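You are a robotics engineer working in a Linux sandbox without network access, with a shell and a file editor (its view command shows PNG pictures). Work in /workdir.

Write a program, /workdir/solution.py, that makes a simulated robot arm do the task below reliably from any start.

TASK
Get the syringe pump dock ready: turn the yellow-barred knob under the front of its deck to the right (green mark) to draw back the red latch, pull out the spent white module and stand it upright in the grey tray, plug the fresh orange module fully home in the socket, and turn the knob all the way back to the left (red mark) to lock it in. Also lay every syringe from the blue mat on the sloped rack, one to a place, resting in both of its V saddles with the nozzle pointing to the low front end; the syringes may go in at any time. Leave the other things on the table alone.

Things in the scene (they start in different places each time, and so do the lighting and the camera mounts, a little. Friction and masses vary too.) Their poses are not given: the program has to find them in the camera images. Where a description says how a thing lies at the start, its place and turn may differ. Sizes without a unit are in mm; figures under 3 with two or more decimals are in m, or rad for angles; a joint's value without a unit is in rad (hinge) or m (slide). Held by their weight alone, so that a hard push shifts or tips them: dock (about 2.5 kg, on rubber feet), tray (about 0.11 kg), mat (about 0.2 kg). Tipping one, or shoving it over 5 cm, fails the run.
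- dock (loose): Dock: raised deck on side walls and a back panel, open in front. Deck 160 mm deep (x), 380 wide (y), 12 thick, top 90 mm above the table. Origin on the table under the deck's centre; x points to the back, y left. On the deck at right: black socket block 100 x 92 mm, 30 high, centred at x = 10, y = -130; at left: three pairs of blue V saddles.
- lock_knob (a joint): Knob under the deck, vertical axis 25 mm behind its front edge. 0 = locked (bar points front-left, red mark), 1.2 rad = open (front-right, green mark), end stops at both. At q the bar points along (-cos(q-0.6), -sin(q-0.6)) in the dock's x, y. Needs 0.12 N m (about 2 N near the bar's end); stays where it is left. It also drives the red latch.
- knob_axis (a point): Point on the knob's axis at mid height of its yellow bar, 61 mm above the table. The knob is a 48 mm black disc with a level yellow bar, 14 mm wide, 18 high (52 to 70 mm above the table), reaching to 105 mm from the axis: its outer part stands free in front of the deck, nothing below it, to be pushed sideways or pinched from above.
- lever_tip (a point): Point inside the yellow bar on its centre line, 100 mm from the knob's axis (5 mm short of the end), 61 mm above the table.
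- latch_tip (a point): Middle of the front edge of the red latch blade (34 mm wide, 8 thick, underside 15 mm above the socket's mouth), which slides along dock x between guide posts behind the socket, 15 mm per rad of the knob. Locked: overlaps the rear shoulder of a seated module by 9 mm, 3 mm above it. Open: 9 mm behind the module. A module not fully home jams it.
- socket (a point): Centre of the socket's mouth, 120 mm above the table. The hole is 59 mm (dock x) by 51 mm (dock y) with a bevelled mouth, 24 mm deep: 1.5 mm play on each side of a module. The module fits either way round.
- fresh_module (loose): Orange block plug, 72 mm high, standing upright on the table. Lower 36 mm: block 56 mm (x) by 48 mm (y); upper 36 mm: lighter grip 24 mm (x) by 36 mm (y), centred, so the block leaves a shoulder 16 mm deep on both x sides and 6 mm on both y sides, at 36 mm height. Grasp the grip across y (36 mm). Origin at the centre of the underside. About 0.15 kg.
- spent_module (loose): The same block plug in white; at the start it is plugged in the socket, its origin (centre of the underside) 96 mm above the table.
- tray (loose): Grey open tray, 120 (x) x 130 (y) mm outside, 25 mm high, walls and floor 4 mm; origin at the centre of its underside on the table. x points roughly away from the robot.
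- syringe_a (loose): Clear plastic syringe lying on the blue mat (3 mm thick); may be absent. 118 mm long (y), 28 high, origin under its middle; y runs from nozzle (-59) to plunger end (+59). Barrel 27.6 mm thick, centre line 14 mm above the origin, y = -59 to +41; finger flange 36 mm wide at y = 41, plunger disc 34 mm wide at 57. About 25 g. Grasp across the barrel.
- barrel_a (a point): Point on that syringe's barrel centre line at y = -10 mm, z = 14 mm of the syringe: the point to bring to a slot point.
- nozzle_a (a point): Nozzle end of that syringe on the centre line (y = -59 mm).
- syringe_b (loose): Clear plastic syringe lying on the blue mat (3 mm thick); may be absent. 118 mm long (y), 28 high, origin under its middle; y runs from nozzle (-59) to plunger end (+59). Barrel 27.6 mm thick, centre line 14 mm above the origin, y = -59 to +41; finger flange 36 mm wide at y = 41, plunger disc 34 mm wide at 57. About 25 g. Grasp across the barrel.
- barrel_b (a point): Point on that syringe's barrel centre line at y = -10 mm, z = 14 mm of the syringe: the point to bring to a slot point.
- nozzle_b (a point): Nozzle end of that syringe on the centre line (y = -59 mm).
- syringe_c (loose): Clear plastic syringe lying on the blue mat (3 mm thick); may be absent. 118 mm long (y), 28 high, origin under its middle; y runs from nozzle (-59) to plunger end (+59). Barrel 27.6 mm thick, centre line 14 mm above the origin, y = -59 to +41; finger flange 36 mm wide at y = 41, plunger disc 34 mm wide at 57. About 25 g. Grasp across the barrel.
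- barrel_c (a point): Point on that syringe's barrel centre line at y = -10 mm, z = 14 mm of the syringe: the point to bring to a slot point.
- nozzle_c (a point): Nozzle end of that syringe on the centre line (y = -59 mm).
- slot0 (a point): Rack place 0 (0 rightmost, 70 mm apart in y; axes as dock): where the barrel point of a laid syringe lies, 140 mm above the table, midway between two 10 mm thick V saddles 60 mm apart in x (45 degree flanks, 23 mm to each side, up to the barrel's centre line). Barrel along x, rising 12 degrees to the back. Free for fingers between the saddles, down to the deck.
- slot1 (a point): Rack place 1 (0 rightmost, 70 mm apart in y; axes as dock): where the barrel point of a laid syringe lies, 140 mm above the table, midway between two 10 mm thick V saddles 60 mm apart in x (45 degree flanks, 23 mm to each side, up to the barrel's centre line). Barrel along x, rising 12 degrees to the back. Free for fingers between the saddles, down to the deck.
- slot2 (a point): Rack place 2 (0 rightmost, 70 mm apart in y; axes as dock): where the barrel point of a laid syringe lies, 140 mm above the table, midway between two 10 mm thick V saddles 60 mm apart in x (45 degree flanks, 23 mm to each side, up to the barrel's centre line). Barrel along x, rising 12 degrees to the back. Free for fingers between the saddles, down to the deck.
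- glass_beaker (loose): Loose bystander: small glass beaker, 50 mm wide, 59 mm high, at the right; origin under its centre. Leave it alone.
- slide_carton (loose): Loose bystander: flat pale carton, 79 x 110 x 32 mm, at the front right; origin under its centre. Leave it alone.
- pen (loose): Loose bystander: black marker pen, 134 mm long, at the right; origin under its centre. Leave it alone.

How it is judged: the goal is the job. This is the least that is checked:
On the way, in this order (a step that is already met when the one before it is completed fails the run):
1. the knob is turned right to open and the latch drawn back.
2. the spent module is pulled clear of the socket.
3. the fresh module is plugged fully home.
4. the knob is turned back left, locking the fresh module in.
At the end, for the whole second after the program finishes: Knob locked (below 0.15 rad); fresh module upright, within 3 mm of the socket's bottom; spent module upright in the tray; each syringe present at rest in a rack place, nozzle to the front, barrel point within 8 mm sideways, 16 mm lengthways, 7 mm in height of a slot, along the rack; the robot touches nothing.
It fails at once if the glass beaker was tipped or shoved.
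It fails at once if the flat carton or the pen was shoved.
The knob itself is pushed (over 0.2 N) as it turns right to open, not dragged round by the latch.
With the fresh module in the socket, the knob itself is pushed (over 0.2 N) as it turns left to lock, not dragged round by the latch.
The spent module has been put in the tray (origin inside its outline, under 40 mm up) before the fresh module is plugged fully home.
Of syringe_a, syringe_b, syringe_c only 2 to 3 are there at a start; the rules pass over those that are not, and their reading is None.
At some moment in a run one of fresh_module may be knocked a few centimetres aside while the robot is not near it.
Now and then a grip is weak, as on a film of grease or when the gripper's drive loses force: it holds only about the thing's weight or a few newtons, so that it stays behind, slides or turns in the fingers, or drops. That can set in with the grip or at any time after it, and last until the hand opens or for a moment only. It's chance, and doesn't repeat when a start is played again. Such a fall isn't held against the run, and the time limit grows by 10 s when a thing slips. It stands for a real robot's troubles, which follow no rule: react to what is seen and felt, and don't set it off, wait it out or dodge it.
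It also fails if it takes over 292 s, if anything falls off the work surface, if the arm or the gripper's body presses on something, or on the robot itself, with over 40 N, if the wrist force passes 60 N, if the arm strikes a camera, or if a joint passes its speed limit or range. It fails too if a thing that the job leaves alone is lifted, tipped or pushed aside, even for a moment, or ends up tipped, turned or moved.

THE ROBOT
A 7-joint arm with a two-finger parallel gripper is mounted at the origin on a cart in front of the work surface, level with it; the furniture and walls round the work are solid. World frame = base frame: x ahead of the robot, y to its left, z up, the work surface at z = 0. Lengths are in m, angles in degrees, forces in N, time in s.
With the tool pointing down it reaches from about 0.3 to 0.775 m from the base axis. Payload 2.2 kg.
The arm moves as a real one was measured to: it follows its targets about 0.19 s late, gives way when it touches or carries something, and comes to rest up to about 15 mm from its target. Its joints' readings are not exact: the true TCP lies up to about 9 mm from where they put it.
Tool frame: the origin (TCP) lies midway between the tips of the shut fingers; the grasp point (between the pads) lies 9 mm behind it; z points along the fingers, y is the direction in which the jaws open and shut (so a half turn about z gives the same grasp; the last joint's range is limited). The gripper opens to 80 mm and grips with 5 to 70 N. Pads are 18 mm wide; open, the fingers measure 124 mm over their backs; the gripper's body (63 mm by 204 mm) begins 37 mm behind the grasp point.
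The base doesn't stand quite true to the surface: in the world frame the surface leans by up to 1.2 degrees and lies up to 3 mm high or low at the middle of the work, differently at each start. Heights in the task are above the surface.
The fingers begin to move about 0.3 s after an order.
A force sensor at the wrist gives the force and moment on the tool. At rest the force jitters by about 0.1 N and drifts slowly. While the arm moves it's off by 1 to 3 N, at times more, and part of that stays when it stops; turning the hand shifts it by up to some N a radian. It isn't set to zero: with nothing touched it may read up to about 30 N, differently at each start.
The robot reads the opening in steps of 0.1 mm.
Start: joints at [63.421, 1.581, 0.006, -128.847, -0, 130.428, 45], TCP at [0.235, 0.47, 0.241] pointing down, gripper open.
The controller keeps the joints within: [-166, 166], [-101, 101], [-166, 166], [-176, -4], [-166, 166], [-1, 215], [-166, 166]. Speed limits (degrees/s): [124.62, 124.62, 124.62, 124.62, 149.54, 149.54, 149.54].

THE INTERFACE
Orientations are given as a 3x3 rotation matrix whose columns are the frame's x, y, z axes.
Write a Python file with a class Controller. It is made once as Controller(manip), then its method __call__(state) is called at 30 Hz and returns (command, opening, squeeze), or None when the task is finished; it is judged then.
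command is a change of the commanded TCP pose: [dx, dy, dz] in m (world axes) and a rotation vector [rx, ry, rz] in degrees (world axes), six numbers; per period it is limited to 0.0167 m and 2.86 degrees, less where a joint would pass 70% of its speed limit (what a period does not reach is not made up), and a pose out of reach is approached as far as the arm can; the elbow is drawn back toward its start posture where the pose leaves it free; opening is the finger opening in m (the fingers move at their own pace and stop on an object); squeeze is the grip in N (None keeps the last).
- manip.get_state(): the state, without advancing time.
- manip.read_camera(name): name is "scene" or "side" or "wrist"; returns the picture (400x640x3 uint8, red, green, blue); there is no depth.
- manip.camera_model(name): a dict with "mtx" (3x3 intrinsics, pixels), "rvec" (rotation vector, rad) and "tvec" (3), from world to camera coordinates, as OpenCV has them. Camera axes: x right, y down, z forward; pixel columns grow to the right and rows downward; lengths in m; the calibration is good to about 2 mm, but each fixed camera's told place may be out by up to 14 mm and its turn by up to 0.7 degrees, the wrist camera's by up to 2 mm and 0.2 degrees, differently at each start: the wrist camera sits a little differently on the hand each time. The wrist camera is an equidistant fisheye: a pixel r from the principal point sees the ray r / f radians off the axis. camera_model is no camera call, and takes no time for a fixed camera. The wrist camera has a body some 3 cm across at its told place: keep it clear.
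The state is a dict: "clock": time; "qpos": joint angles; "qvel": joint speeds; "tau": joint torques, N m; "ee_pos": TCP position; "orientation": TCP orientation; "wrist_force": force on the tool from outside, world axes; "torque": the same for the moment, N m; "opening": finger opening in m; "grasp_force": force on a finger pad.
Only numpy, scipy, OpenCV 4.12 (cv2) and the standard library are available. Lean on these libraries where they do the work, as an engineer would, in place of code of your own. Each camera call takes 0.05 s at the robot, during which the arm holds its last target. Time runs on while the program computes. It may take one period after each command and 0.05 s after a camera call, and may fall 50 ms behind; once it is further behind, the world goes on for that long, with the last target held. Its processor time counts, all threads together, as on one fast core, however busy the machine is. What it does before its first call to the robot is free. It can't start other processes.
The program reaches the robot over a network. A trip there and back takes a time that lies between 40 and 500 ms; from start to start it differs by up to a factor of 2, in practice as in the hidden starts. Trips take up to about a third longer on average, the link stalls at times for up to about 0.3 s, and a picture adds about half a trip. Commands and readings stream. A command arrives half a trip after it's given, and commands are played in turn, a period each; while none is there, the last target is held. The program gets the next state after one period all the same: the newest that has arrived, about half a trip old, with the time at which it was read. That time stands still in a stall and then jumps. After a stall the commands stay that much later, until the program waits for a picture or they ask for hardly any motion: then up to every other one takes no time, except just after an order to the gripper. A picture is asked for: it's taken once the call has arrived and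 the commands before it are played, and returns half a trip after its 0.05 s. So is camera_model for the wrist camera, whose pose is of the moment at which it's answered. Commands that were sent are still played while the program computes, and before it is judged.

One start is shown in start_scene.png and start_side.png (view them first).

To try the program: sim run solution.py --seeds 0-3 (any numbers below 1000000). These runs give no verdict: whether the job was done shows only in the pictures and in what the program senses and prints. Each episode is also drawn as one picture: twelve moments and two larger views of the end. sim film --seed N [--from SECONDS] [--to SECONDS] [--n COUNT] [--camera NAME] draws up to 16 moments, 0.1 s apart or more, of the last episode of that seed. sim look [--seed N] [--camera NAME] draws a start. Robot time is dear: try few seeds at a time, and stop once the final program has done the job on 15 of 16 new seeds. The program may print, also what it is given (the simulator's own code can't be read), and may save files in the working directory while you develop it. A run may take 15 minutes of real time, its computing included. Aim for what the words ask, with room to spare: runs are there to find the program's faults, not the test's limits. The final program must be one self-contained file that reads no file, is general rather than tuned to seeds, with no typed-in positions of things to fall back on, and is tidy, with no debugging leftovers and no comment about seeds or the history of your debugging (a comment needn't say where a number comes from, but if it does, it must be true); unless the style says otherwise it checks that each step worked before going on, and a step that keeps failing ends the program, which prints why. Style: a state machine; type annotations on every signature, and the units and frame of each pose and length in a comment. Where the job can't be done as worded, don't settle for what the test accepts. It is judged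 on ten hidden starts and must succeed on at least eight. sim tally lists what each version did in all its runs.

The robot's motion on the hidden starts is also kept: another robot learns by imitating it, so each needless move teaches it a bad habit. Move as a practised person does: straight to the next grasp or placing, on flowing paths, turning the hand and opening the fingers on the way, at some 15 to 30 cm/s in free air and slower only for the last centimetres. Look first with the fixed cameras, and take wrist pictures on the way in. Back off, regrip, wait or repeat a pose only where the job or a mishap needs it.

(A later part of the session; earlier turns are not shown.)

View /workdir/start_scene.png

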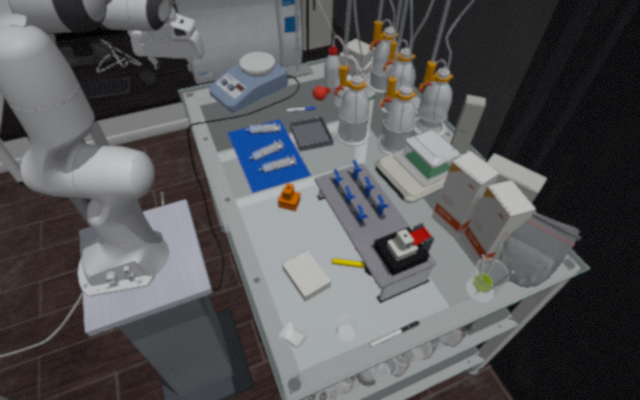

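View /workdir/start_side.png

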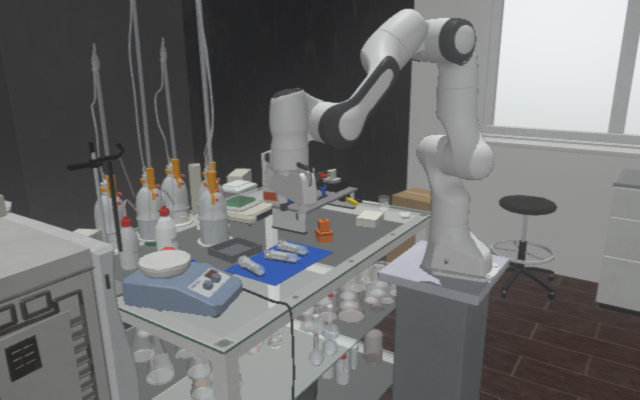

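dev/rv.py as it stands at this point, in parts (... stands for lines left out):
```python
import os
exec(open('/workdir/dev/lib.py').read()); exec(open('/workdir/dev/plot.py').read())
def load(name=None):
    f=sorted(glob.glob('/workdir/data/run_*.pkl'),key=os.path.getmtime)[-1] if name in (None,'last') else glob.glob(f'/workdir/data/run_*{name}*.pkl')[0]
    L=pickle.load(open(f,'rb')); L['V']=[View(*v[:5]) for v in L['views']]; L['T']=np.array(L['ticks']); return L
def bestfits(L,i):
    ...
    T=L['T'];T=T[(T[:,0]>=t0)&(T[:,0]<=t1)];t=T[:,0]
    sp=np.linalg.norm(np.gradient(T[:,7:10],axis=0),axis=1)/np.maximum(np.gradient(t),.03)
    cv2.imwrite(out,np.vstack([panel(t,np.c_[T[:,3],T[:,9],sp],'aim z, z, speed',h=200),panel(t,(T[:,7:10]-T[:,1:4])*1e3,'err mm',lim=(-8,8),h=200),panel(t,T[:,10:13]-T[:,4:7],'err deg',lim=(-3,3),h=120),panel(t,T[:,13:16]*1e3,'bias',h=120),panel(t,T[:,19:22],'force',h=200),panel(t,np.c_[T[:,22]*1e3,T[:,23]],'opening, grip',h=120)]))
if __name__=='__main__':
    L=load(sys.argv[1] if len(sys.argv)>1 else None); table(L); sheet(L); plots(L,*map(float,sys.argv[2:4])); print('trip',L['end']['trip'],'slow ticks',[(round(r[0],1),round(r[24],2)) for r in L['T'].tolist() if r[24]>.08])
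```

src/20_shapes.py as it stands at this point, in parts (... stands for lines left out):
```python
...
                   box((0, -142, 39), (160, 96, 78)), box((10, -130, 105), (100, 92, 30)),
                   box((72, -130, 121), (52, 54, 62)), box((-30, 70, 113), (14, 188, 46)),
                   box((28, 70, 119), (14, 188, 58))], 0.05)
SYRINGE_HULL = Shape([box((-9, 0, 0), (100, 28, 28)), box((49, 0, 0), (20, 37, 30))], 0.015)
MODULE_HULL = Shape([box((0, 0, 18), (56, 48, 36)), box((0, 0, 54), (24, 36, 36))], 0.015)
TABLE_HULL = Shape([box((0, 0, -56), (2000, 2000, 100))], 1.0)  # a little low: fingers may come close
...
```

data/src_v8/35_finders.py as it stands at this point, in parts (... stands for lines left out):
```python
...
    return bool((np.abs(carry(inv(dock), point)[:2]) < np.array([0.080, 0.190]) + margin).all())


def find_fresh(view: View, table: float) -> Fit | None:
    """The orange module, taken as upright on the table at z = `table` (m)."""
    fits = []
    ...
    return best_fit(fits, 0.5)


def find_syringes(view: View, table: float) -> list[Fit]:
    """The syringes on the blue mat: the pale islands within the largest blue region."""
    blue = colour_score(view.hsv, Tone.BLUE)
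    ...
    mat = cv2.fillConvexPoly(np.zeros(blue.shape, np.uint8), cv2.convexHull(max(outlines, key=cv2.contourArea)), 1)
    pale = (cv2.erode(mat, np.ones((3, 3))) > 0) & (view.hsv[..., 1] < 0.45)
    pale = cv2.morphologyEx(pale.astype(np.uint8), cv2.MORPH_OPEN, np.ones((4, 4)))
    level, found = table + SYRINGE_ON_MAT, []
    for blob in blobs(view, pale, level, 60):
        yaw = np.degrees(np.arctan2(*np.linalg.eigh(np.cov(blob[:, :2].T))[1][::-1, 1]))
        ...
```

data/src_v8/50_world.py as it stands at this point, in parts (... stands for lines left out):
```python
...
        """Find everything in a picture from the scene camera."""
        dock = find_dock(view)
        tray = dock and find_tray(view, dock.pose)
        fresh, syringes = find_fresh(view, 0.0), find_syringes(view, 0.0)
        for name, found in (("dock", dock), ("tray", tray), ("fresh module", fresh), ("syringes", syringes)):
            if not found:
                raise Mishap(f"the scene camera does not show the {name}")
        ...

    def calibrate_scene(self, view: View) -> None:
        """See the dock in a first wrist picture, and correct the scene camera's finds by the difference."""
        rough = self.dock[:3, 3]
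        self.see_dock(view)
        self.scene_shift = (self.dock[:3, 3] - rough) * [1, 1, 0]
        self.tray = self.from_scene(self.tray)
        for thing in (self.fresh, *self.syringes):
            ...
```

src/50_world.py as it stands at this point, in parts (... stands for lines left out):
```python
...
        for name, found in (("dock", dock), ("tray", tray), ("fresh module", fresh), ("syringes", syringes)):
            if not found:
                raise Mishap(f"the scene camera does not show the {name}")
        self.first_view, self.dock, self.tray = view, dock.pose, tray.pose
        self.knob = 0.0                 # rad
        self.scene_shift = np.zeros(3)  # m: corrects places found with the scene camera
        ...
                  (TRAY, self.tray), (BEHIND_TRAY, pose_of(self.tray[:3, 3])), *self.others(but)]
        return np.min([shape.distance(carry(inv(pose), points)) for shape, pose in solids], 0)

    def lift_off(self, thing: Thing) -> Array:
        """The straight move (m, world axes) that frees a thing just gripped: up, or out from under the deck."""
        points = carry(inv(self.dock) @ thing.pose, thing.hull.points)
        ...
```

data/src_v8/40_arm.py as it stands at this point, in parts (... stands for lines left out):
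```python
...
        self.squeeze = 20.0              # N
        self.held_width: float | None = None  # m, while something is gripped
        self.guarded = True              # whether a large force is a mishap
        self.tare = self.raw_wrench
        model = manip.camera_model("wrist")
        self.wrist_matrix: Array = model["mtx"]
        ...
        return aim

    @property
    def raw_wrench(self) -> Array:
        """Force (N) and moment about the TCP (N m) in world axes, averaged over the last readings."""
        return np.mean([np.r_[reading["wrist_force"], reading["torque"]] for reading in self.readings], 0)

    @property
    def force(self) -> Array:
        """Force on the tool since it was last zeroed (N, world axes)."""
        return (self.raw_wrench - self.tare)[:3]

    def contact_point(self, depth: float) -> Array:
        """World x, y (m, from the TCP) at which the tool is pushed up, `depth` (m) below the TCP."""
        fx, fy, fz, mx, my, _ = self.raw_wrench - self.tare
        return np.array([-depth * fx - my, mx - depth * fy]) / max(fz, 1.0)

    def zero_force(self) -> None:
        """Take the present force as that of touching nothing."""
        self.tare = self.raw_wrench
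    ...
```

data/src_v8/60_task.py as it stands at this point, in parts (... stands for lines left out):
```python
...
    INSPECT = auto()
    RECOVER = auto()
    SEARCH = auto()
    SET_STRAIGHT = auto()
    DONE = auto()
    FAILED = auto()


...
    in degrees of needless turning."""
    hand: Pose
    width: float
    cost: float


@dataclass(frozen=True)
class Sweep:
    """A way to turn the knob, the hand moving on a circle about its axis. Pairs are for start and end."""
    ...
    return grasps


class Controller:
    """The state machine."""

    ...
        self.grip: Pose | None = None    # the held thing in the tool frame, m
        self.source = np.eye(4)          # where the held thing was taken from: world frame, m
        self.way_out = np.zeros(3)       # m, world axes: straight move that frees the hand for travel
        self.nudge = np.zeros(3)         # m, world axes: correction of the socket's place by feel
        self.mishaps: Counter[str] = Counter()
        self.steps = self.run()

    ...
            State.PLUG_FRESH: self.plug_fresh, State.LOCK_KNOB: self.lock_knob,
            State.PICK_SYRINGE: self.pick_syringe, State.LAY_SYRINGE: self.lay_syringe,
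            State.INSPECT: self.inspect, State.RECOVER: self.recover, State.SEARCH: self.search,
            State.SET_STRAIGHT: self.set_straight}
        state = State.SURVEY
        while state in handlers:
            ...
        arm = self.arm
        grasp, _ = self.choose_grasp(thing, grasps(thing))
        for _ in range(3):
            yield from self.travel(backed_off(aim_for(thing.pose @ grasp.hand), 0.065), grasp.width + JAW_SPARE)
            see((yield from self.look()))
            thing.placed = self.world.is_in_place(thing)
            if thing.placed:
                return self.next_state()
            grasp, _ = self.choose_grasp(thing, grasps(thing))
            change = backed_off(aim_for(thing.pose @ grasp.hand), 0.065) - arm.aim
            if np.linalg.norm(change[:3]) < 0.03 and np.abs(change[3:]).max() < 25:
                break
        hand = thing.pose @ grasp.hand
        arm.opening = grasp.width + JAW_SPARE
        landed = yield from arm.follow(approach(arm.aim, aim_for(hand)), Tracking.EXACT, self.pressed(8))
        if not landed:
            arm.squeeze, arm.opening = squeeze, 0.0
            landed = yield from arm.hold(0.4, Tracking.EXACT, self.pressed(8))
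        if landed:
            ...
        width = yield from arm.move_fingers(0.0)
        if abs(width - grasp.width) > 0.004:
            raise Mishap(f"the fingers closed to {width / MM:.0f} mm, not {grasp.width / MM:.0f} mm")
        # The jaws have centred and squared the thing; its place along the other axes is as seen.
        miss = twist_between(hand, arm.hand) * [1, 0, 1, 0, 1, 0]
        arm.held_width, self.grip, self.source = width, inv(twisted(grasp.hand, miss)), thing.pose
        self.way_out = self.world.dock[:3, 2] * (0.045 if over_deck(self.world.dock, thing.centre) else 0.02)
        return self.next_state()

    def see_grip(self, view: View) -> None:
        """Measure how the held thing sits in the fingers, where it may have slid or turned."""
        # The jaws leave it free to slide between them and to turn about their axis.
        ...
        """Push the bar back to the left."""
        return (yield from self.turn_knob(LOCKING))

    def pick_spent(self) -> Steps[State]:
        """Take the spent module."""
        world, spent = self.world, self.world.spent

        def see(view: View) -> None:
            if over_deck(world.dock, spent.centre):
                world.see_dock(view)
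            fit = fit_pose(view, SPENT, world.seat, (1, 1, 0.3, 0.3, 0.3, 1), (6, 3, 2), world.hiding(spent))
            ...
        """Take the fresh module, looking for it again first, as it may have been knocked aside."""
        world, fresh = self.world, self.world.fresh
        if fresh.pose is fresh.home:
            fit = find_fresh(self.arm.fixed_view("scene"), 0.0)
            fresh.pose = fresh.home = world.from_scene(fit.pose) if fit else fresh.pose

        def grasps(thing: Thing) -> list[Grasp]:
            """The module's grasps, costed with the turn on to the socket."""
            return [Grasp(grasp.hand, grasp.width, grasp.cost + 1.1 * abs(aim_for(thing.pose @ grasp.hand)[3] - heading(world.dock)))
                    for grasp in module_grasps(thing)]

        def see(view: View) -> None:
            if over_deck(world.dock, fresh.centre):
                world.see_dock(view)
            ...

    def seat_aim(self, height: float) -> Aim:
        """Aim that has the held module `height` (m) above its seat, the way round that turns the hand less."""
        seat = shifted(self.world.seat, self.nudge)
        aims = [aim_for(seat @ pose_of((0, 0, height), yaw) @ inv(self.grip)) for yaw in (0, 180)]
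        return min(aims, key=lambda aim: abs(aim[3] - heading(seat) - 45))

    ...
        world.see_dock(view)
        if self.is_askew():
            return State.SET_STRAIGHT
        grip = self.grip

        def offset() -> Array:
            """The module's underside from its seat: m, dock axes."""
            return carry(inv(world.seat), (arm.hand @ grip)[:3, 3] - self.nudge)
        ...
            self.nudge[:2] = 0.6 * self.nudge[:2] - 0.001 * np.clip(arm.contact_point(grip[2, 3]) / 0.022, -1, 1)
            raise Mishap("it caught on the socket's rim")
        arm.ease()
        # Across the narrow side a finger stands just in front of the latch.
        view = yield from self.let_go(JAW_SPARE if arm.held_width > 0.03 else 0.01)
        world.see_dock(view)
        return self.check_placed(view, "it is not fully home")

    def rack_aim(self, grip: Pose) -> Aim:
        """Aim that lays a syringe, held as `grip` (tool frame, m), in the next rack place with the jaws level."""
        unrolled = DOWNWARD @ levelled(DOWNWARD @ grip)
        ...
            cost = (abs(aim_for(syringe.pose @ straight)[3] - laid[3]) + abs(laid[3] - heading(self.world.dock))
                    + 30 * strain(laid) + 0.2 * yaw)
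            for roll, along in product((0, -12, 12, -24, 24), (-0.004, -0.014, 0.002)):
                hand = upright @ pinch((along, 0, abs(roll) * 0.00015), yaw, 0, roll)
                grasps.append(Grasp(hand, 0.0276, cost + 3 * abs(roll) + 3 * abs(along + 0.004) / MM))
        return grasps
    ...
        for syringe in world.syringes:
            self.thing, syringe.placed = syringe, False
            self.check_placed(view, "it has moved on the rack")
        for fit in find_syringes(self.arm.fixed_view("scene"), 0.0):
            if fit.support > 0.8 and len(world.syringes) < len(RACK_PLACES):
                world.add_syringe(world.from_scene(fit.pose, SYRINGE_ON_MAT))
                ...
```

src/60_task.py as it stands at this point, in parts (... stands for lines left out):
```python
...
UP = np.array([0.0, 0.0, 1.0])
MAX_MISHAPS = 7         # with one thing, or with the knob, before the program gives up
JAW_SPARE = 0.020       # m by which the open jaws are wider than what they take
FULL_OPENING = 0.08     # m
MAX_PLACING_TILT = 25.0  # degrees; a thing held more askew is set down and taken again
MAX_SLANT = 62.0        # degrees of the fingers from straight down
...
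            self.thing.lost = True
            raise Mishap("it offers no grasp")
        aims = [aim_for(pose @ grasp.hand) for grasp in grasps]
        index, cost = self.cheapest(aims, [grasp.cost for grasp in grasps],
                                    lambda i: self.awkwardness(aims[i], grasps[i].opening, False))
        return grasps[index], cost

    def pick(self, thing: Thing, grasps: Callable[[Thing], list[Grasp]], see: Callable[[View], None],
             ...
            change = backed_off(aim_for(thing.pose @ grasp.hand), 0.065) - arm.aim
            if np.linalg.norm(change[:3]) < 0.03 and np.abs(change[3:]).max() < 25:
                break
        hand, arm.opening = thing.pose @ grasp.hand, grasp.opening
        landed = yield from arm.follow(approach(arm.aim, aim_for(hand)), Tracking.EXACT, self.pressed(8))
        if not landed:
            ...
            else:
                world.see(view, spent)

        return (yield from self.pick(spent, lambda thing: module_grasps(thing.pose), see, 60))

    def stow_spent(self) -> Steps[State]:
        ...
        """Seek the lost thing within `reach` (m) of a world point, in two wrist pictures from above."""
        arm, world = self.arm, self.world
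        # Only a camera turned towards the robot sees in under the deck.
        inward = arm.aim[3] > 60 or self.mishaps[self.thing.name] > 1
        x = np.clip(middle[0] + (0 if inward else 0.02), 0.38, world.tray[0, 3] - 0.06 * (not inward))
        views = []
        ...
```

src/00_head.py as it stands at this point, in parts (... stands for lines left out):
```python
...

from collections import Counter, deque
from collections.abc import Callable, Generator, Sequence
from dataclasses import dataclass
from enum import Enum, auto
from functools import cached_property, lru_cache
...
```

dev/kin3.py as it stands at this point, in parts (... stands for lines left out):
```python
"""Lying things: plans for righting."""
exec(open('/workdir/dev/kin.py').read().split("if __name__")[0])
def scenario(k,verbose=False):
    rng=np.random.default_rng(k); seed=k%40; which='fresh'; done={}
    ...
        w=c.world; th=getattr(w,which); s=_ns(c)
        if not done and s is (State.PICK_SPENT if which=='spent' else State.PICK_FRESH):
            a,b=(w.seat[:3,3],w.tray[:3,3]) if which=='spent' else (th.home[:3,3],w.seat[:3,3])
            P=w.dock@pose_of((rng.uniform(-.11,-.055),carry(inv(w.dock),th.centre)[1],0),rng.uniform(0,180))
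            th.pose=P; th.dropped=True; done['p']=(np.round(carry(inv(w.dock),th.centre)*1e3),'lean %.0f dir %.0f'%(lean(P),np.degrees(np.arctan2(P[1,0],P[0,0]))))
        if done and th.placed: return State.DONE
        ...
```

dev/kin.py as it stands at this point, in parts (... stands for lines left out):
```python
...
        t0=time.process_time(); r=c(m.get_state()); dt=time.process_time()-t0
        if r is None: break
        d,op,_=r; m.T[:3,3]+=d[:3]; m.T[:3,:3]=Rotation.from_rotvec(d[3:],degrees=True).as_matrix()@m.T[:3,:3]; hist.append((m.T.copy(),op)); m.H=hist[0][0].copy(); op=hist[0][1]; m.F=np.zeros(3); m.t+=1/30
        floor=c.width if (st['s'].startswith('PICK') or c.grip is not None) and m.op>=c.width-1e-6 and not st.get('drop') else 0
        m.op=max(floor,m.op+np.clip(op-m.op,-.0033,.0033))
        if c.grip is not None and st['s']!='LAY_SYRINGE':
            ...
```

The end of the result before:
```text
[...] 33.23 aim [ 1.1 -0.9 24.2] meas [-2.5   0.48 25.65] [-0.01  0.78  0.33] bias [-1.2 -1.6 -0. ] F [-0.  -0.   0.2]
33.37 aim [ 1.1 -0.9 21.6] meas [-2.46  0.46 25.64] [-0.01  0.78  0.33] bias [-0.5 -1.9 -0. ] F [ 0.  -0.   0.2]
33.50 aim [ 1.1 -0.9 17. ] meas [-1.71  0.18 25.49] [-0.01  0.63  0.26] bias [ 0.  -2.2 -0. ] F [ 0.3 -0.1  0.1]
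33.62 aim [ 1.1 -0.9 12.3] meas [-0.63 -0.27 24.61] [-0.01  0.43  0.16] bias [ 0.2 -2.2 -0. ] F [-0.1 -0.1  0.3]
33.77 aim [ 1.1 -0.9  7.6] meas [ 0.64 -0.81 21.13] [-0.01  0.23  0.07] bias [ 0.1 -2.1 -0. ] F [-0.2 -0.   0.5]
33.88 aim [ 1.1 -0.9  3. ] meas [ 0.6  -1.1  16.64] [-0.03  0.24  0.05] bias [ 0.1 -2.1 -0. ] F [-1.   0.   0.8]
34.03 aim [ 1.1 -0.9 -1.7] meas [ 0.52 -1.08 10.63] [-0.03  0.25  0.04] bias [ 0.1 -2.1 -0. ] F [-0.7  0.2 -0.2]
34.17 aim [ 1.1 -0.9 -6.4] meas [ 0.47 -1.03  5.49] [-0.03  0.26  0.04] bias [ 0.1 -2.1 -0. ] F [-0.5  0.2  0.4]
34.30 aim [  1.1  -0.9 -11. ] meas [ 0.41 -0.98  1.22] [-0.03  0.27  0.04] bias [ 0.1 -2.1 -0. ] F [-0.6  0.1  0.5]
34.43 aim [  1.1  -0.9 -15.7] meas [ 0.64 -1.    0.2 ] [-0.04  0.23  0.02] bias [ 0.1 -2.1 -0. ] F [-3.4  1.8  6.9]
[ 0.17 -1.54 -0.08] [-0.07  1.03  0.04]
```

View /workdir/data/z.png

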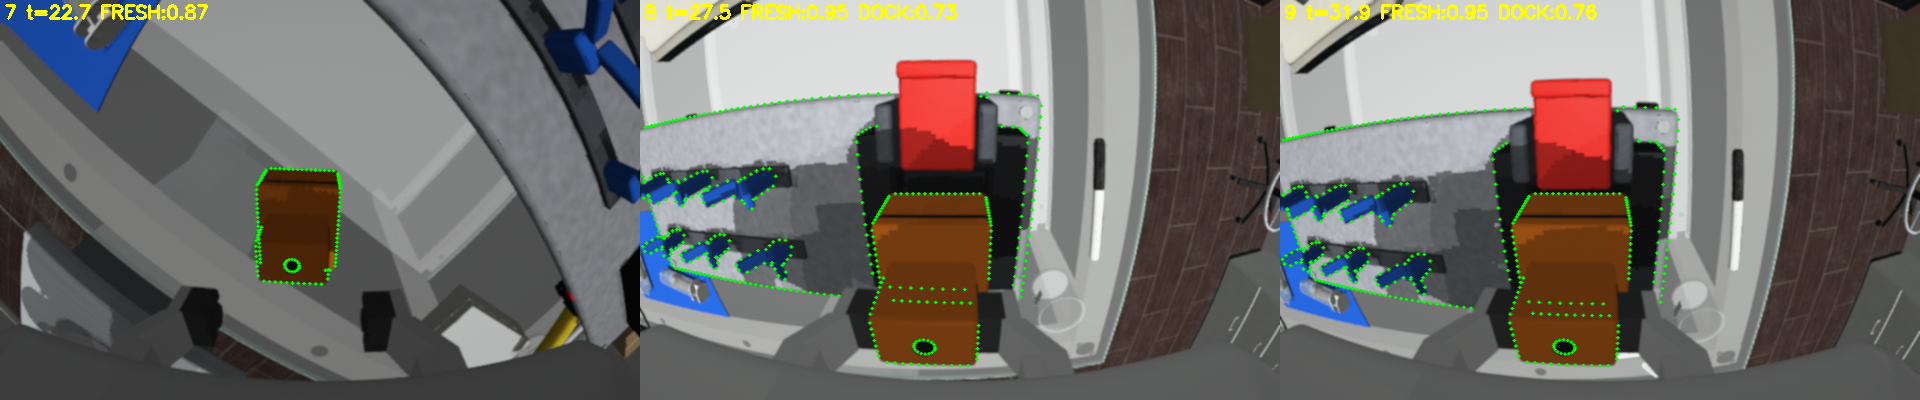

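```bash
cd /workdir && python3 - <<'E'
exec(open('/workdir/dev/rv.py').read().split("if __name__")[0])
import re
for f in sorted(glob.glob('data/run_*.pkl'),key=os.path.getmtime):
    L=pickle.load(open(f,'rb')); T=np.array(L['ticks']); L['V']=[View(*v[:5]) for v in L['views']]
    looks=[i for i,v in enumerate(L['V']) if v.hand is not None and v.opening<.04 and {'FRESH','DOCK'}<=set(bestfits(L,i)) and (inv(bestfits(L,i)['DOCK'][1]@SEAT)@bestfits(L,i)['FRESH'][1])[2,3]>.02]
    for vi in looks:
        b=bestfits(L,vi); v=L['V'][vi]; grip=inv(v.hand)@b['FRESH'][1]; seat=b['DOCK'][1]@SEAT; t0=L['views'][vi][5]
        R=T[(T[:,0]>t0)&(T[:,0]<t0+6)]; P=np.array([(inv(seat)@hand_at(r[7:13])@grip)[:3,3]*1e3 for r in R])
        k=np.argmax(R[:,21]>6) if (R[:,21]>6).any() else len(R)-1
        at=lambda z:np.round(P[np.argmax(P[:,2]<z)][:2],1) if (P[:k+1,2]<z).any() else None
        print(f[9:18],vi,'yaw %.0f'%R[0,4],'t %.1f'%(R[k,0]-t0),'at26',at(26),'at24',at(24),'at18',at(18),'at8',at(8),'end',np.round(P[k],1),'F18',np.round(R[np.argmax(P[:,2]<15),19:22],1))
        if P[k,2]>12 and T.shape[1]>37:
            for j in range(k-12,min(k+9,len(R)),3):
                M=R[j,32:35]-R[k-15,32:35]; F=R[j,35:38]-R[k-15,35:38]; d=grip[2,3]
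                print('      ',np.round(P[j],1),np.round(F,1),np.round(M,3),np.round(np.array([-d*F[0]-M[1],M[0]-d*F[1]])/max(F[2],1)*1e3))
E
```

```text
216416288 8 yaw 5 t 1.7 at26 [ 1.3 -0.2] at24 None at18 None at8 None end [ 2.8 -1.2 25.3] F18 [0.1 0.1 0.4]
       [ 1.3 -0.3 26.5] [-0.  -0.3  0.1] [ 0.   -0.    0.01] [ 4. 17.]
       [ 1.4 -0.4 25.6] [-1.2 -0.2  4. ] [0.05 0.11 0.02] [-11.  15.]
       [ 1.7 -0.5 25.6] [-0.7 -0.3  3. ] [0.01 0.05 0.02] [-5. 10.]
       [ 1.7 -0.5 25.6] [-0.7 -0.3  3. ] [0.01 0.05 0.02] [-5. 10.]
       [ 2.8 -1.2 25.3] [-1.2  0.1  6. ] [0.11 0.18 0.02] [-20.  17.]
       [ 3.  -1.2 25.2] [-1.6  0.   7.1] [0.12 0.25 0.03] [-23.  16.]
       [ 3.2 -1.4 25.1] [-2.2  0.2  8.9] [0.18 0.34 0.03] [-25.  19.]
216757517 8 yaw 4 t 3.3 at26 [ 2.5 -1.4] at24 [-1.1  0.9] at18 None at8 None end [-0.6  0.9 23. ] F18 [-0.1 -0.1  0.1]
       [-1.6  0.9 27.2] [-0.5 -0.3  0.4] [-0.    0.    0.01] [23. 14.]
       [-1.5  0.9 25.9] [-0.1 -0.5  2.3] [-0.01 -0.08  0.01] [37.  4.]
       [-1.5  0.9 25.7] [-0.1 -0.5  2.4] [-0.  -0.1  0. ] [42. 10.]
       [-1.2  0.9 24.2] [ 0.7 -0.5  3.1] [-0.06 -0.17 -0.01] [43. -9.]
       [-0.6  0.9 23. ] [-0.4 -0.1  6.7] [0.1 0.2 0. ] [-27.  16.]
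       [-0.5  0.9 23. ] [-1.9  0.4 14.7] [0.32 0.76 0.01] [-45.  20.]
       [-0.4  0.9 23.2] [-1.9  0.4 10.8] [ 0.24  0.7  -0.  ] [-56.  21.]
217590320 8 yaw 8 t 2.4 at26 [0.7 1.6] at24 [0.6 1.2] at18 [0.8 0. ] at8 [ 1.  -0.7] end [ 2.5 -1.2 -2. ] F18 [-0.1  0.2  0.6]
218177284 8 yaw 92 t 1.6 at26 [2.2 0.6] at24 [2.  0.8] at18 None at8 None end [ 3.2  0.  23.5] F18 [0.4 0.1 0.6]
       [ 2.4  0.3 26.5] [-0.  -0.  -0.1] [-0.01  0.02  0.01] [-18.  -5.]
       [ 2.1  0.7 24.8] [-0.1  0.4  0. ] [-0.02  0.01 -0.01] [ -1. -40.]
       [ 2.2  0.7 23.7] [-0.9  0.6  4.1] [0.05 0.11 0.01] [-16.   5.]
       [ 2.8  0.4 23.6] [-1.2  1.   4.8] [0.11 0.15 0.01] [-19.  12.]
       [ 3.2  0.  23.5] [-1.6  0.9  6.7] [0.14 0.22 0.01] [-20.  14.]
       [ 3.6 -0.3 23.3] [-2.3  1.4  8.5] [0.19 0.29 0.02] [-20.  13.]
       [ 4.1 -0.6 23.2] [-2.7  1.3 10. ] [0.22 0.34 0.03] [-20.  15.]
218177284 9 yaw 92 t 2.2 at26 [ 0.8 -0.7] at24 [ 0.9 -0.7] at18 [ 0.8 -0.7] at8 [ 0.7 -0.7] end [ 1.2 -1.   0.2] F18 [0.1 0.2 0.5]
218188208 8 yaw 6 t 2.1 at26 [1.2 0.2] at24 [0.8 0.2] at18 [ 0.2 -0. ] at8 [-0.1  0.1] end [0.4 0.  0.6] F18 [-0.2 -0.1  0.2]
218232731 8 yaw 4 t 2.3 at26 [ 0.7 -0. ] at24 [0.2 0.3] at18 [-0.5  0.3] at8 [-0.7  0.2] end [-0.1  0.1  0.5] F18 [-0.1  0.   1. ]
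218587732 8 yaw 92 t 2.9 at26 [0.3 0.2] at24 [-0.2  0.4] at18 [-0.9  0.5] at8 [-0.8  0.4] end [-0.2  0.   0. ] F18 [-0.3 -0.2  1.2]
218608273 8 yaw -2 t 3.2 at26 [ 0.2 -0.1] at24 [-0.1  0. ] at18 [-0.5  0.1] at8 [-0.4  0.1] end [ 0.3 -0.2 -0.4] F18 [-0.2 -0.7  0.6]
218619766 8 yaw -8 t 2.6 at26 [-0.4  0.5] at24 [-1.   0.6] at18 [-2.8  1. ] at8 [-2.8  0.8] end [-1.3  0.6 -2.3] F18 [ 0.3 -0.2  0.2]
221086592 8 yaw -4 t 2.5 at26 [ 1.3 -0.5] at24 [ 1.6 -0.7] at18 None at8 None end [ 3.3 -1.5 23.2] F18 [0.1 0.3 0.5]
       [ 1.3 -0.5 26.1] [-0.6 -0.7 -0. ] [ 0.    0.01 -0.02] [22. 36.]
       [ 1.5 -0.6 24.4] [-0.2 -0.6 -0.4] [ 0.01  0.01 -0.03] [-1. 35.]
       [ 2.1 -1.  23.5] [-0.9 -0.1  3.4] [ 0.09  0.07 -0.  ] [-7. 29.]
       [ 2.7 -1.2 23.3] [-1.6 -0.   4.6] [0.15 0.16 0.02] [-17.  32.]
       [ 3.3 -1.5 23.2] [-2.1  0.4  6.7] [ 0.31  0.32 -0.02] [-31.  43.]
       [ 3.6 -1.5 23.1] [-2.9  0.8  8.4] [ 0.39  0.39 -0.01] [-29.  41.]
       [ 3.9 -1.5 23. ] [-3.2  0.9 10.2] [ 0.47  0.48 -0.01] [-31.  41.]
221086592 9 yaw -4 t 2.6 at26 [-2.4  0.5] at24 [-0.2 -0.4] at18 [ 0.6 -1.1] at8 [ 0.5 -1. ] end [ 0.6 -1.   0.2] F18 [-0.9  0.2  0.4]
```

```bash
cd /workdir && python3 - <<'E'
exec(open('dev/edit.py').read())
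sub('src/20_shapes.py',[("SYRINGE_HULL = Shape(","DECK = Shape([box((0, 0, 84), (160, 380, 12))], 0.1)\nSYRINGE_HULL = Shape(")])
sub('src/35_finders.py',[
(("def find_fresh(","def find_syringes"),'''def find_fresh(view: View, dock: Pose) -> Fit | None:
    """The orange module in a fixed camera's picture, taken as upright on the table; the dock may hide part of it."""
    fits, others = [], [(DOCK, dock)]
    for blob in blobs(view, colour_score(view.hsv, Tone.ORANGE) > 0.45, 0.03, 80):
        if in_reach(blob.mean(0)):
            poses = [pose_of((*blob.mean(0)[:2], 0), yaw) for yaw in range(0, 180, 15)]
            fits += [fit_pose([view], FRESH, fit.pose, (10, 10, 1, 0.3, 0.3, 10), (3, 2), others)
                     for fit in slide_search([view], FRESH, poses, 0.03, (0.02, 0.02), 0.002, others)[:4]]
    return best_fit(fits, 0.5)


'''),
("def find_syringes(view: View, table: float)","def find_syringes(view: View)"),
("level, found = table + SYRINGE_ON_MAT, []","level, found = SYRINGE_ON_MAT, []"),
])
sub('src/50_world.py',[
("        fresh, syringes = find_fresh(view, 0.0), find_syringes(view, 0.0)\n","        fresh, syringes = dock and find_fresh(view, dock.pose), find_syringes(view)\n"),
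("self.first_view, self.dock, self.tray = view, dock.pose, tray.pose","self.first_view, self.first_dock = view, dock.pose  # as the scene camera has them\n        self.dock, self.tray = dock.pose, tray.pose"),
("""        rough = self.dock[:3, 3]
        self.see_dock(view)
        self.scene_shift = (self.dock[:3, 3] - rough) * [1, 1, 0]""","""        self.see_dock(view)
        self.scene_shift = (self.dock - self.first_dock)[:3, 3] * [1, 1, 0]"""),
('''    def lift_off(''','''    def is_at_deck_edge(self, point: Array) -> bool:
        """Whether a world point (m) is below the deck, and under it or just in front of it."""
        return over_deck(self.dock, point, 0.035) and carry(inv(self.dock), point)[2] < DECK_UNDERSIDE

    def lift_off('''),
])
sub('src/40_arm.py',[
(("    def contact_point(","    def zero_force"),""),
(("    @property\n    def raw_wrench","    def zero_force"),'''    @property
    def raw_force(self) -> Array:
        """Force on the tool (N, world axes) as the sensor has it, averaged over the last readings."""
        return np.mean([reading["wrist_force"] for reading in self.readings], 0)

    @property
    def force(self) -> Array:
        """Force on the tool since it was last zeroed (N, world axes)."""
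        return self.raw_force - self.tare

'''),
("self.raw_wrench","self.raw_force"),
])
sub('src/60_task.py',[
("    SET_STRAIGHT = auto()\n","    SET_STRAIGHT = auto()\n    PULL_OUT = auto()\n"),
("State.SET_STRAIGHT: self.set_straight}","State.SET_STRAIGHT: self.set_straight, State.PULL_OUT: self.pull_out}"),
("""    cost: float

    @property""","""    cost: float
    drags: bool = False  # it is only good for sliding the thing, and may turn it

    @property"""),
("        self.nudge = np.zeros(3)         # m, world axes: correction of the socket's place by feel\n",""),
('''class Controller:''','''def dragging_grasps(pose: Pose, dock: Pose) -> list[Grasp]:
    """Grasps that reach in under the deck's edge, the jaws along it, for a module standing at a world pose (m)."""
    site = inv(pose) @ pose_of(pose[:3, 3], heading(dock))
    return [Grasp(site @ pinch((forward, 0, height), 180 + yaw, pitch), 0.038,
                  REGRASP_COST * 0.8 + 3 * pitch + 5 * abs(yaw) - 20 * forward / MM, drags=True)
            for forward, height, yaw, pitch in product((0, -0.006), (0.052, 0.060), (0, -7, 7), range(0, 43, 7))]


class Controller:'''),
("""        index, cost = self.cheapest(aims, [grasp.cost for grasp in grasps],
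                                    lambda i: self.awkwardness(aims[i], grasps[i].opening, False))
""","""        to_dock = inv(self.world.dock)
        points = carry(to_dock @ pose, self.thing.hull.points)

        def surcharge(index: int) -> float:
            eye = (to_dock @ hand_at(backed_off(aims[index], LOOK_DISTANCE)) @ self.arm.wrist_mount)[:3, 3]
            hidden = max(DECK.hides(eye, points).mean() - 0.3, 0)
            return self.awkwardness(aims[index], grasps[index].opening, False) + 5000 * hidden

        index, cost = self.cheapest(aims, [grasp.cost for grasp in grasps], surcharge)
"""),
("grasp.hand), 0.065)","grasp.hand), LOOK_DISTANCE)"),
("FULL_OPENING = 0.08 ","LOOK_DISTANCE = 0.065   # m short of a grasp at which the wrist picture is taken\nFULL_OPENING = 0.08 "),
(("        hand, arm.opening = thing.pose @ grasp.hand","        # The jaws have centred"),'''        hand = thing.pose @ grasp.hand
        width = yield from self.close_on(aim_for(hand), grasp, squeeze)
        if grasp.drags:
            return State.PULL_OUT
'''),
('''    def see_grip(self''','''    def close_on(self, goal: Aim, grasp: Grasp, squeeze: float) -> Steps[float]:
        """Come in to a grasp's aim and close the fingers (N); return the width gripped (m)."""
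        arm, touching = self.arm, self.pressed(2.5)
        arm.opening, arm.squeeze = grasp.opening, squeeze
        if not (yield from arm.follow(approach(arm.aim, goal), Tracking.EXACT, self.pressed(8))):
            if tilt(goal) < 8 and not self.thing.dropped:
                arm.opening = 0.0  # they start late enough, and have room below
            yield from arm.hold(0.4 if arm.opening == 0 else 0.6, Tracking.EXACT, touching)
        if arm.force[2] > 4 and arm.hand[2, 3] > goal[2] + 0.009:
            raise Mishap("the fingers landed on something")
        if touching():
            # Fingertips that rest on the mat would drag it as they close.
            arm.aim = np.r_[arm.measured[:2], arm.measured[2] + 0.002, arm.aim[3:]]
            yield from arm.hold(0.6, Tracking.EXACT, lambda: not touching())
        width = yield from arm.move_fingers(0.0)
        if abs(width - grasp.width) > (0.017 if grasp.drags else 0.004):
            raise Mishap(f"the fingers closed to {width / MM:.0f} mm, not {grasp.width / MM:.0f} mm")
        return width

    def see_grip(self'''),
("""        \"\"\"Go over a thing, `see` it, come in, close the fingers (N) and check the width gripped.\"\"\"""","""        \"\"\"Go over a thing, `see` it, and take it with a squeeze (N) in the best of its `grasps`.\"\"\""""),
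('find_fresh(self.arm.fixed_view("scene"), 0.0)','find_fresh(self.arm.fixed_view("scene"), world.first_dock)'),
('find_syringes(self.arm.fixed_view("scene"), 0.0)','find_syringes(self.arm.fixed_view("scene"))'),
("self.pick(spent, lambda thing: module_grasps(thing.pose), see, 60)","self.pick(spent, self.grasps_on_module, see, 60)"),
(("            return [Grasp(grasp.hand, grasp.width, grasp.cost + 1.1","        def see(view: View) -> None:\n            if over_deck(world.dock, fresh"),'''            return [replace(grasp, cost=grasp.cost + 1.1 * abs(aim_for(thing.pose @ grasp.hand)[3] - heading(world.dock)))
                    for grasp in self.grasps_on_module(thing)]

'''),
('''    def pick_spent(self)''','''    def grasps_on_module(self, module: Thing) -> list[Grasp]:
        """The ways to take a module where it is."""
        cornered = lean(module.pose) < 10 and self.world.is_at_deck_edge(module.centre)
        return module_grasps(module.pose) + (dragging_grasps(module.pose, self.world.dock) if cornered else [])

    def pick_spent(self)'''),
("        seat = shifted(self.world.seat, self.nudge)\n","        seat = self.world.seat\n"),
(("        grip = self.grip\n\n        def offset()","        # Across the narrow side a finger"),'''        yield from self.press_home()
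'''),
('''    def rack_aim(self''','''    def press_home(self) -> Steps[None]:
        """Lower the held module into the socket until it is felt to be home."""
        arm, world, grip = self.arm, self.world, self.grip
        height, home, up = SOCKET_DEPTH + 0.02, self.seat_aim(0.0), np.r_[world.dock[:3, 2], 0, 0, 0]
        sideways, on_rim = arm.aim - (home + height * up), 0.0
        while height > -0.025:
            above_seat, force = carry(inv(world.seat), (arm.hand @ grip)[:3, 3])[2], arm.force[2]
            entered = above_seat < SOCKET_DEPTH - 0.0035
            if entered and force > 8:
                break
            # It comes down slowly enough to be centred, and leans on the rim with a few newtons at
            # most; if it rests there, it is slid round in a small spiral until it drops in.
            speed = TOUCH_SPEED if entered else 0.022 if height > SOCKET_DEPTH + 0.009 else 0.003 * (4.5 - force)
            on_rim += PERIOD * (not entered and (force > 2.5 or height < SOCKET_DEPTH - 0.012))
            if on_rim > 6:
                raise Mishap("it caught on the socket's rim")
            spiral = np.clip(on_rim - 0.8, 0, 3) * MM * np.r_[np.cos(3.5 * on_rim), np.sin(3.5 * on_rim), 0, 0, 0, 0]
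            height, sideways = height - speed * PERIOD, sideways * 0.75
            yield from arm.tick(home + height * up + sideways + spiral, Tracking.FROZEN if entered else Tracking.LEVEL)
        yield from arm.hold(0.3, Tracking.FROZEN, lambda: (inv(world.seat) @ arm.hand @ grip)[2, 3] < 0.004)
        if (inv(world.seat) @ arm.hand @ grip)[2, 3] > SOCKET_DEPTH / 2:
            raise Mishap("it is stuck in the socket's mouth")
        arm.ease()

    def rack_aim(self'''),
("(along, 0, abs(roll) * 0.00015)","(along, 0, min(abs(roll) * 0.00025, 0.0045))"),
("inward = arm.aim[3] > 60 or self.mishaps[self.thing.name] > 1","inward = arm.aim[3] > 60 or world.is_at_deck_edge(middle) or self.mishaps[self.thing.name] > 1"),
])
s=open('src/60_task.py').read()
s+='''
    def pull_out(self) -> Steps[State]:
        """Slide the gripped module out from under the deck's edge, to be taken from above."""
        arm, world, thing = self.arm, self.world, self.thing
        pull = world.dock[:3, 0] * min(DECK_FRONT - 0.042 - carry(inv(world.dock), thing.centre)[0], -0.01)
        yield from arm.follow(leg(arm.aim, arm.aim + np.r_[pull, 0, 0, 0], NEAR_SPEED / 2), Tracking.FROZEN)
        yield from arm.settle()
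        yield from arm.move_fingers(0.06)
        thing.pose, self.way_out = shifted(thing.pose, pull), -0.04 * arm.hand[:3, 2]
        world.see(arm.wrist_view(), thing, 0.06)
        return self.next_state()
'''
open('src/60_task.py','w').write(s)
sub('src/00_head.py',[("import dataclass","import dataclass, replace")])
sub('dev/kin.py',[("floor=c.width if (st['s'].startswith('PICK')","floor=c.width if (st['s'].startswith('P')")])
sub('dev/kin3.py',[("rng.uniform(-.11,-.055),carry(inv(w.dock),th.centre)[1],0)","rng.uniform(-.11,-.06),rng.uniform(-.02,.16),0)")])
E
export OMP_NUM_THREADS=1 OPENBLAS_NUM_THREADS=1; for i in 0 1 2 3; do (python3 dev/kin3.py $(seq $((i*8)) $((i*8+7))) > data/k$i.txt 2>&1) & done; wait; cat data/k?.txt | cut -c1-260
```

```text
0 fresh [-78.  29.  36.] lean 0 dir 11 DONE | PICK(5s c3 l16:j6 y183 p28) PULL(2s c5 l12:j6 y183 p28) PICK(4s c9 l12:j6 y191 p0) v0.54 cpu 0.5
1 fresh [-84. 151.  36.] lean 0 dir 33 DONE | PICK(5s c0 l8:j7 y187 p7) PULL(2s c0 l8:j7 y187 p7) PICK(6s c7 l9:j7 y33 p0) v0.52 cpu 0.5
2 fresh [-97.  34.  36.] lean 0 dir 148 DONE | PICK(5s c6 l5:j7 y182 p7) PULL(2s c6 l6:j7 y182 p7) PICK(4s c5 l6:j7 y148 p15) v0.51 cpu 0.2
3 fresh [-106.   23.   36.] lean 0 dir 143 DONE | PICK(5s c8 l6:j7 y178 p7) PULL(1s c9 l7:j7 y178 p7) PICK(4s c5 l8:j7 y143 p15) v0.52 cpu 0.1
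4 fresh [-63.  72.  36.] lean 0 dir 180 DONE | PICK(6s c-1 l-18:j6 y184 p42) PULL(2s c0 l-17:j6 y184 p42) PICK(5s c9 l-17:j6 y180 p-0) v0.68 cpu 0.3
5 fresh [-70. 125.  36.] lean 0 dir 86 DONE | PICK(6s c0 l2:j5 y173 p35) PULL(2s c0 l11:j5 y173 p35) PICK(6s c9 l12:j5 y176 p-0) v1.04 cpu 0.4
6 fresh [-83.  42.  36.] lean 0 dir 64 DONE | PICK(5s c5 l-3:j7 y177 p21) PULL(2s c5 l7:j7 y177 p21) PICK(4s c9 l11:j7 y154 p-0) v0.53 cpu 0.5
7 fresh [-79. 141.  36.] lean 0 dir 137 DONE | PICK(5s c0 l4:j6 y184 p28) PULL(2s c0 l-1:j6 y184 p28) PICK(6s c3 l-1:j6 y137 p15) v0.97 cpu 0.3
8 fresh [-94. 158.  36.] lean 0 dir 63 DONE | PICK(5s c8 l23:j4 y186 p7) PULL(2s c8 l21:j4 y186 p7) PICK(4s c6 l19:j4 y153 p-0) v0.47 cpu 0.3
9 fresh [-66.  32.  36.] lean 0 dir 112 DONE | PICK(5s c0 l-3:j6 y184 p42) PULL(2s c0 l-6:j6 y184 p42) PICK(7s c4 l-5:j6 y22 p-0) v0.53 cpu 0.4
10 fresh [-62.  17.  36.] lean 0 dir 154 DONE | PICK(6s c-2 l-2:j6 y185 p42) PULL(2s c0 l-5:j6 y185 p42) PICK(5s c4 l-5:j6 y154 p-0) v0.65 cpu 0.4
11 fresh [-104.   70.   36.] lean 0 dir 98 DONE | PICK(5s c8 l26:j7 y170 p7) PULL(1s c9 l26:j4 y170 p7) PICK(4s c9 l12:j7 y188 p-0) v0.39 cpu 0.2
12 fresh [-97. 150.  36.] lean 0 dir 25 DONE | PICK(4s c6 l33:j4 y171 p7) PULL(2s c6 l32:j4 y171 p7) PICK(6s c5 l25:j4 y25 p-15) v0.46 cpu 0.2
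13 fresh [-67. 134.  36.] lean 0 dir 141 DONE | PICK(5s c0 l-4:j6 y175 p42) PULL(2s c0 l-11:j6 y175 p42) PICK(5s c8 l-11:j6 y141 p15) v0.53 cpu 0.4
14 fresh [-68.  45.  36.] lean 0 dir 133 DONE | PICK(6s c-1 l-16:j6 y179 p42) PULL(2s c0 l-15:j6 y179 p42) PICK(7s c5 l-14:j6 y43 p-15) v0.56 cpu 0.4
15 fresh [-75. 127.  36.] lean 0 dir 61 DONE | PICK(5s c2 l14:j6 y179 p28) PULL(2s c2 l9:j6 y179 p28) PICK(5s c9 l9:j6 y151 p-0) v0.53 cpu 0.5
16 fresh [-82.  58.  36.] lean 0 dir 12 DONE | PICK(5s c5 l12:j6 y175 p28) PULL(2s c5 l7:j6 y175 p28) PICK(4s c9 l7:j6 y192 p-0) v0.58 cpu 0.4
17 fresh [-68.   9.  36.] lean 0 dir 107 DONE | PICK(5s c-1 l-7:j6 y180 p42) PULL(2s c0 l-11:j6 y180 p42) PICK(7s c3 l-11:j6 y17 p0) v0.61 cpu 0.4
18 fresh [-90. 109.  36.] lean 0 dir 54 DONE | PICK(5s c7 l-1:j7 y183 p14) PULL(2s c7 l3:j7 y183 p14) PICK(4s c7 l6:j7 y144 p15) v0.52 cpu 0.4
19 fresh [-89. 147.  36.] lean 0 dir 39 DONE | PICK(4s c3 l39:j4 y170 p7) PULL(2s c4 l36:j4 y170 p7) PICK(4s c2 l34:j4 y129 p0) v0.40 cpu 0.5
20 fresh [-96.  63.  36.] lean 0 dir 24 DONE | PICK(5s c5 l16:j7 y182 p7) PULL(2s c5 l16:j7 y182 p7) PICK(6s c5 l17:j7 y24 p-0) v0.52 cpu 0.2
21 fresh [-71.  89.  36.] lean 0 dir 126 DONE | PICK(5s c0 l2:j6 y178 p35) PULL(2s c1 l-4:j6 y178 p35) PICK(7s c5 l-4:j6 y36 p-15) v0.52 cpu 0.4
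22 fresh [-92.  16.  36.] lean 0 dir 19 DONE | PICK(5s c7 l-2:j7 y183 p7) PULL(2s c7 l-2:j7 y183 p7) PICK(6s c4 l-1:j7 y19 p0) v0.52 cpu 0.2
23 fresh [-75.  95.  36.] lean 0 dir 25 DONE | PICK(5s c2 l14:j6 y182 p28) PULL(2s c2 l8:j6 y182 p28) PICK(6s c6 l8:j6 y25 p-0) v0.54 cpu 0.5
24 fresh [-93.  53.  36.] lean 0 dir 105 DONE | PICK(5s c8 l10:j7 y181 p7) PULL(2s c9 l10:j7 y181 p7) PICK(6s c3 l10:j7 y15 p0) v0.52 cpu 0.2
25 fresh [-102.  -20.   36.] lean 0 dir 37 DONE | PICK(5s c8 l0:j7 y178 p7) PULL(1s c9 l1:j7 y178 p7) PICK(5s c3 l2:j7 y37 p-15) v0.52 cpu 0.1
26 fresh [-85.  22.  36.] lean 0 dir 16 DONE | PICK(5s c5 l15:j7 y177 p28) PULL(2s c5 l12:j6 y177 p28) PICK(6s c3 l12:j6 y16 p-0) v0.53 cpu 0.5
27 fresh [-75.  36.  36.] lean 0 dir 27 DONE | PICK(5s c0 l-3:j6 y178 p35) PULL(2s c0 l-7:j6 y178 p35) PICK(7s c5 l-6:j6 y27 p0) v0.59 cpu 0.5
28 fresh [-67. 139.  36.] lean 0 dir 131 DONE | PICK(5s c-1 l4:j6 y173 p35) PULL(2s c0 l-2:j6 y173 p35) PICK(5s c2 l-2:j6 y131 p15) v0.52 cpu 0.4
29 fresh [-107.   71.   36.] lean 0 dir 95 DONE | PICK(5s c7 l14:j7 y185 p-0) v0.41 cpu 0.1
30 fresh [-98.  57.  36.] lean 0 dir 17 DONE | PICK(5s c7 l19:j7 y181 p7) PULL(1s c7 l19:j7 y181 p7) PICK(4s c9 l6:j7 y197 p0) v0.44 cpu 0.2
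31 fresh [-65.  -8.  36.] lean 0 dir 119 DONE | PICK(5s c0 l-8:j6 y178 p42) PULL(2s c0 l-8:j6 y178 p42) PICK(7s c4 l-7:j6 y29 p0) v0.52 cpu 0.3
```

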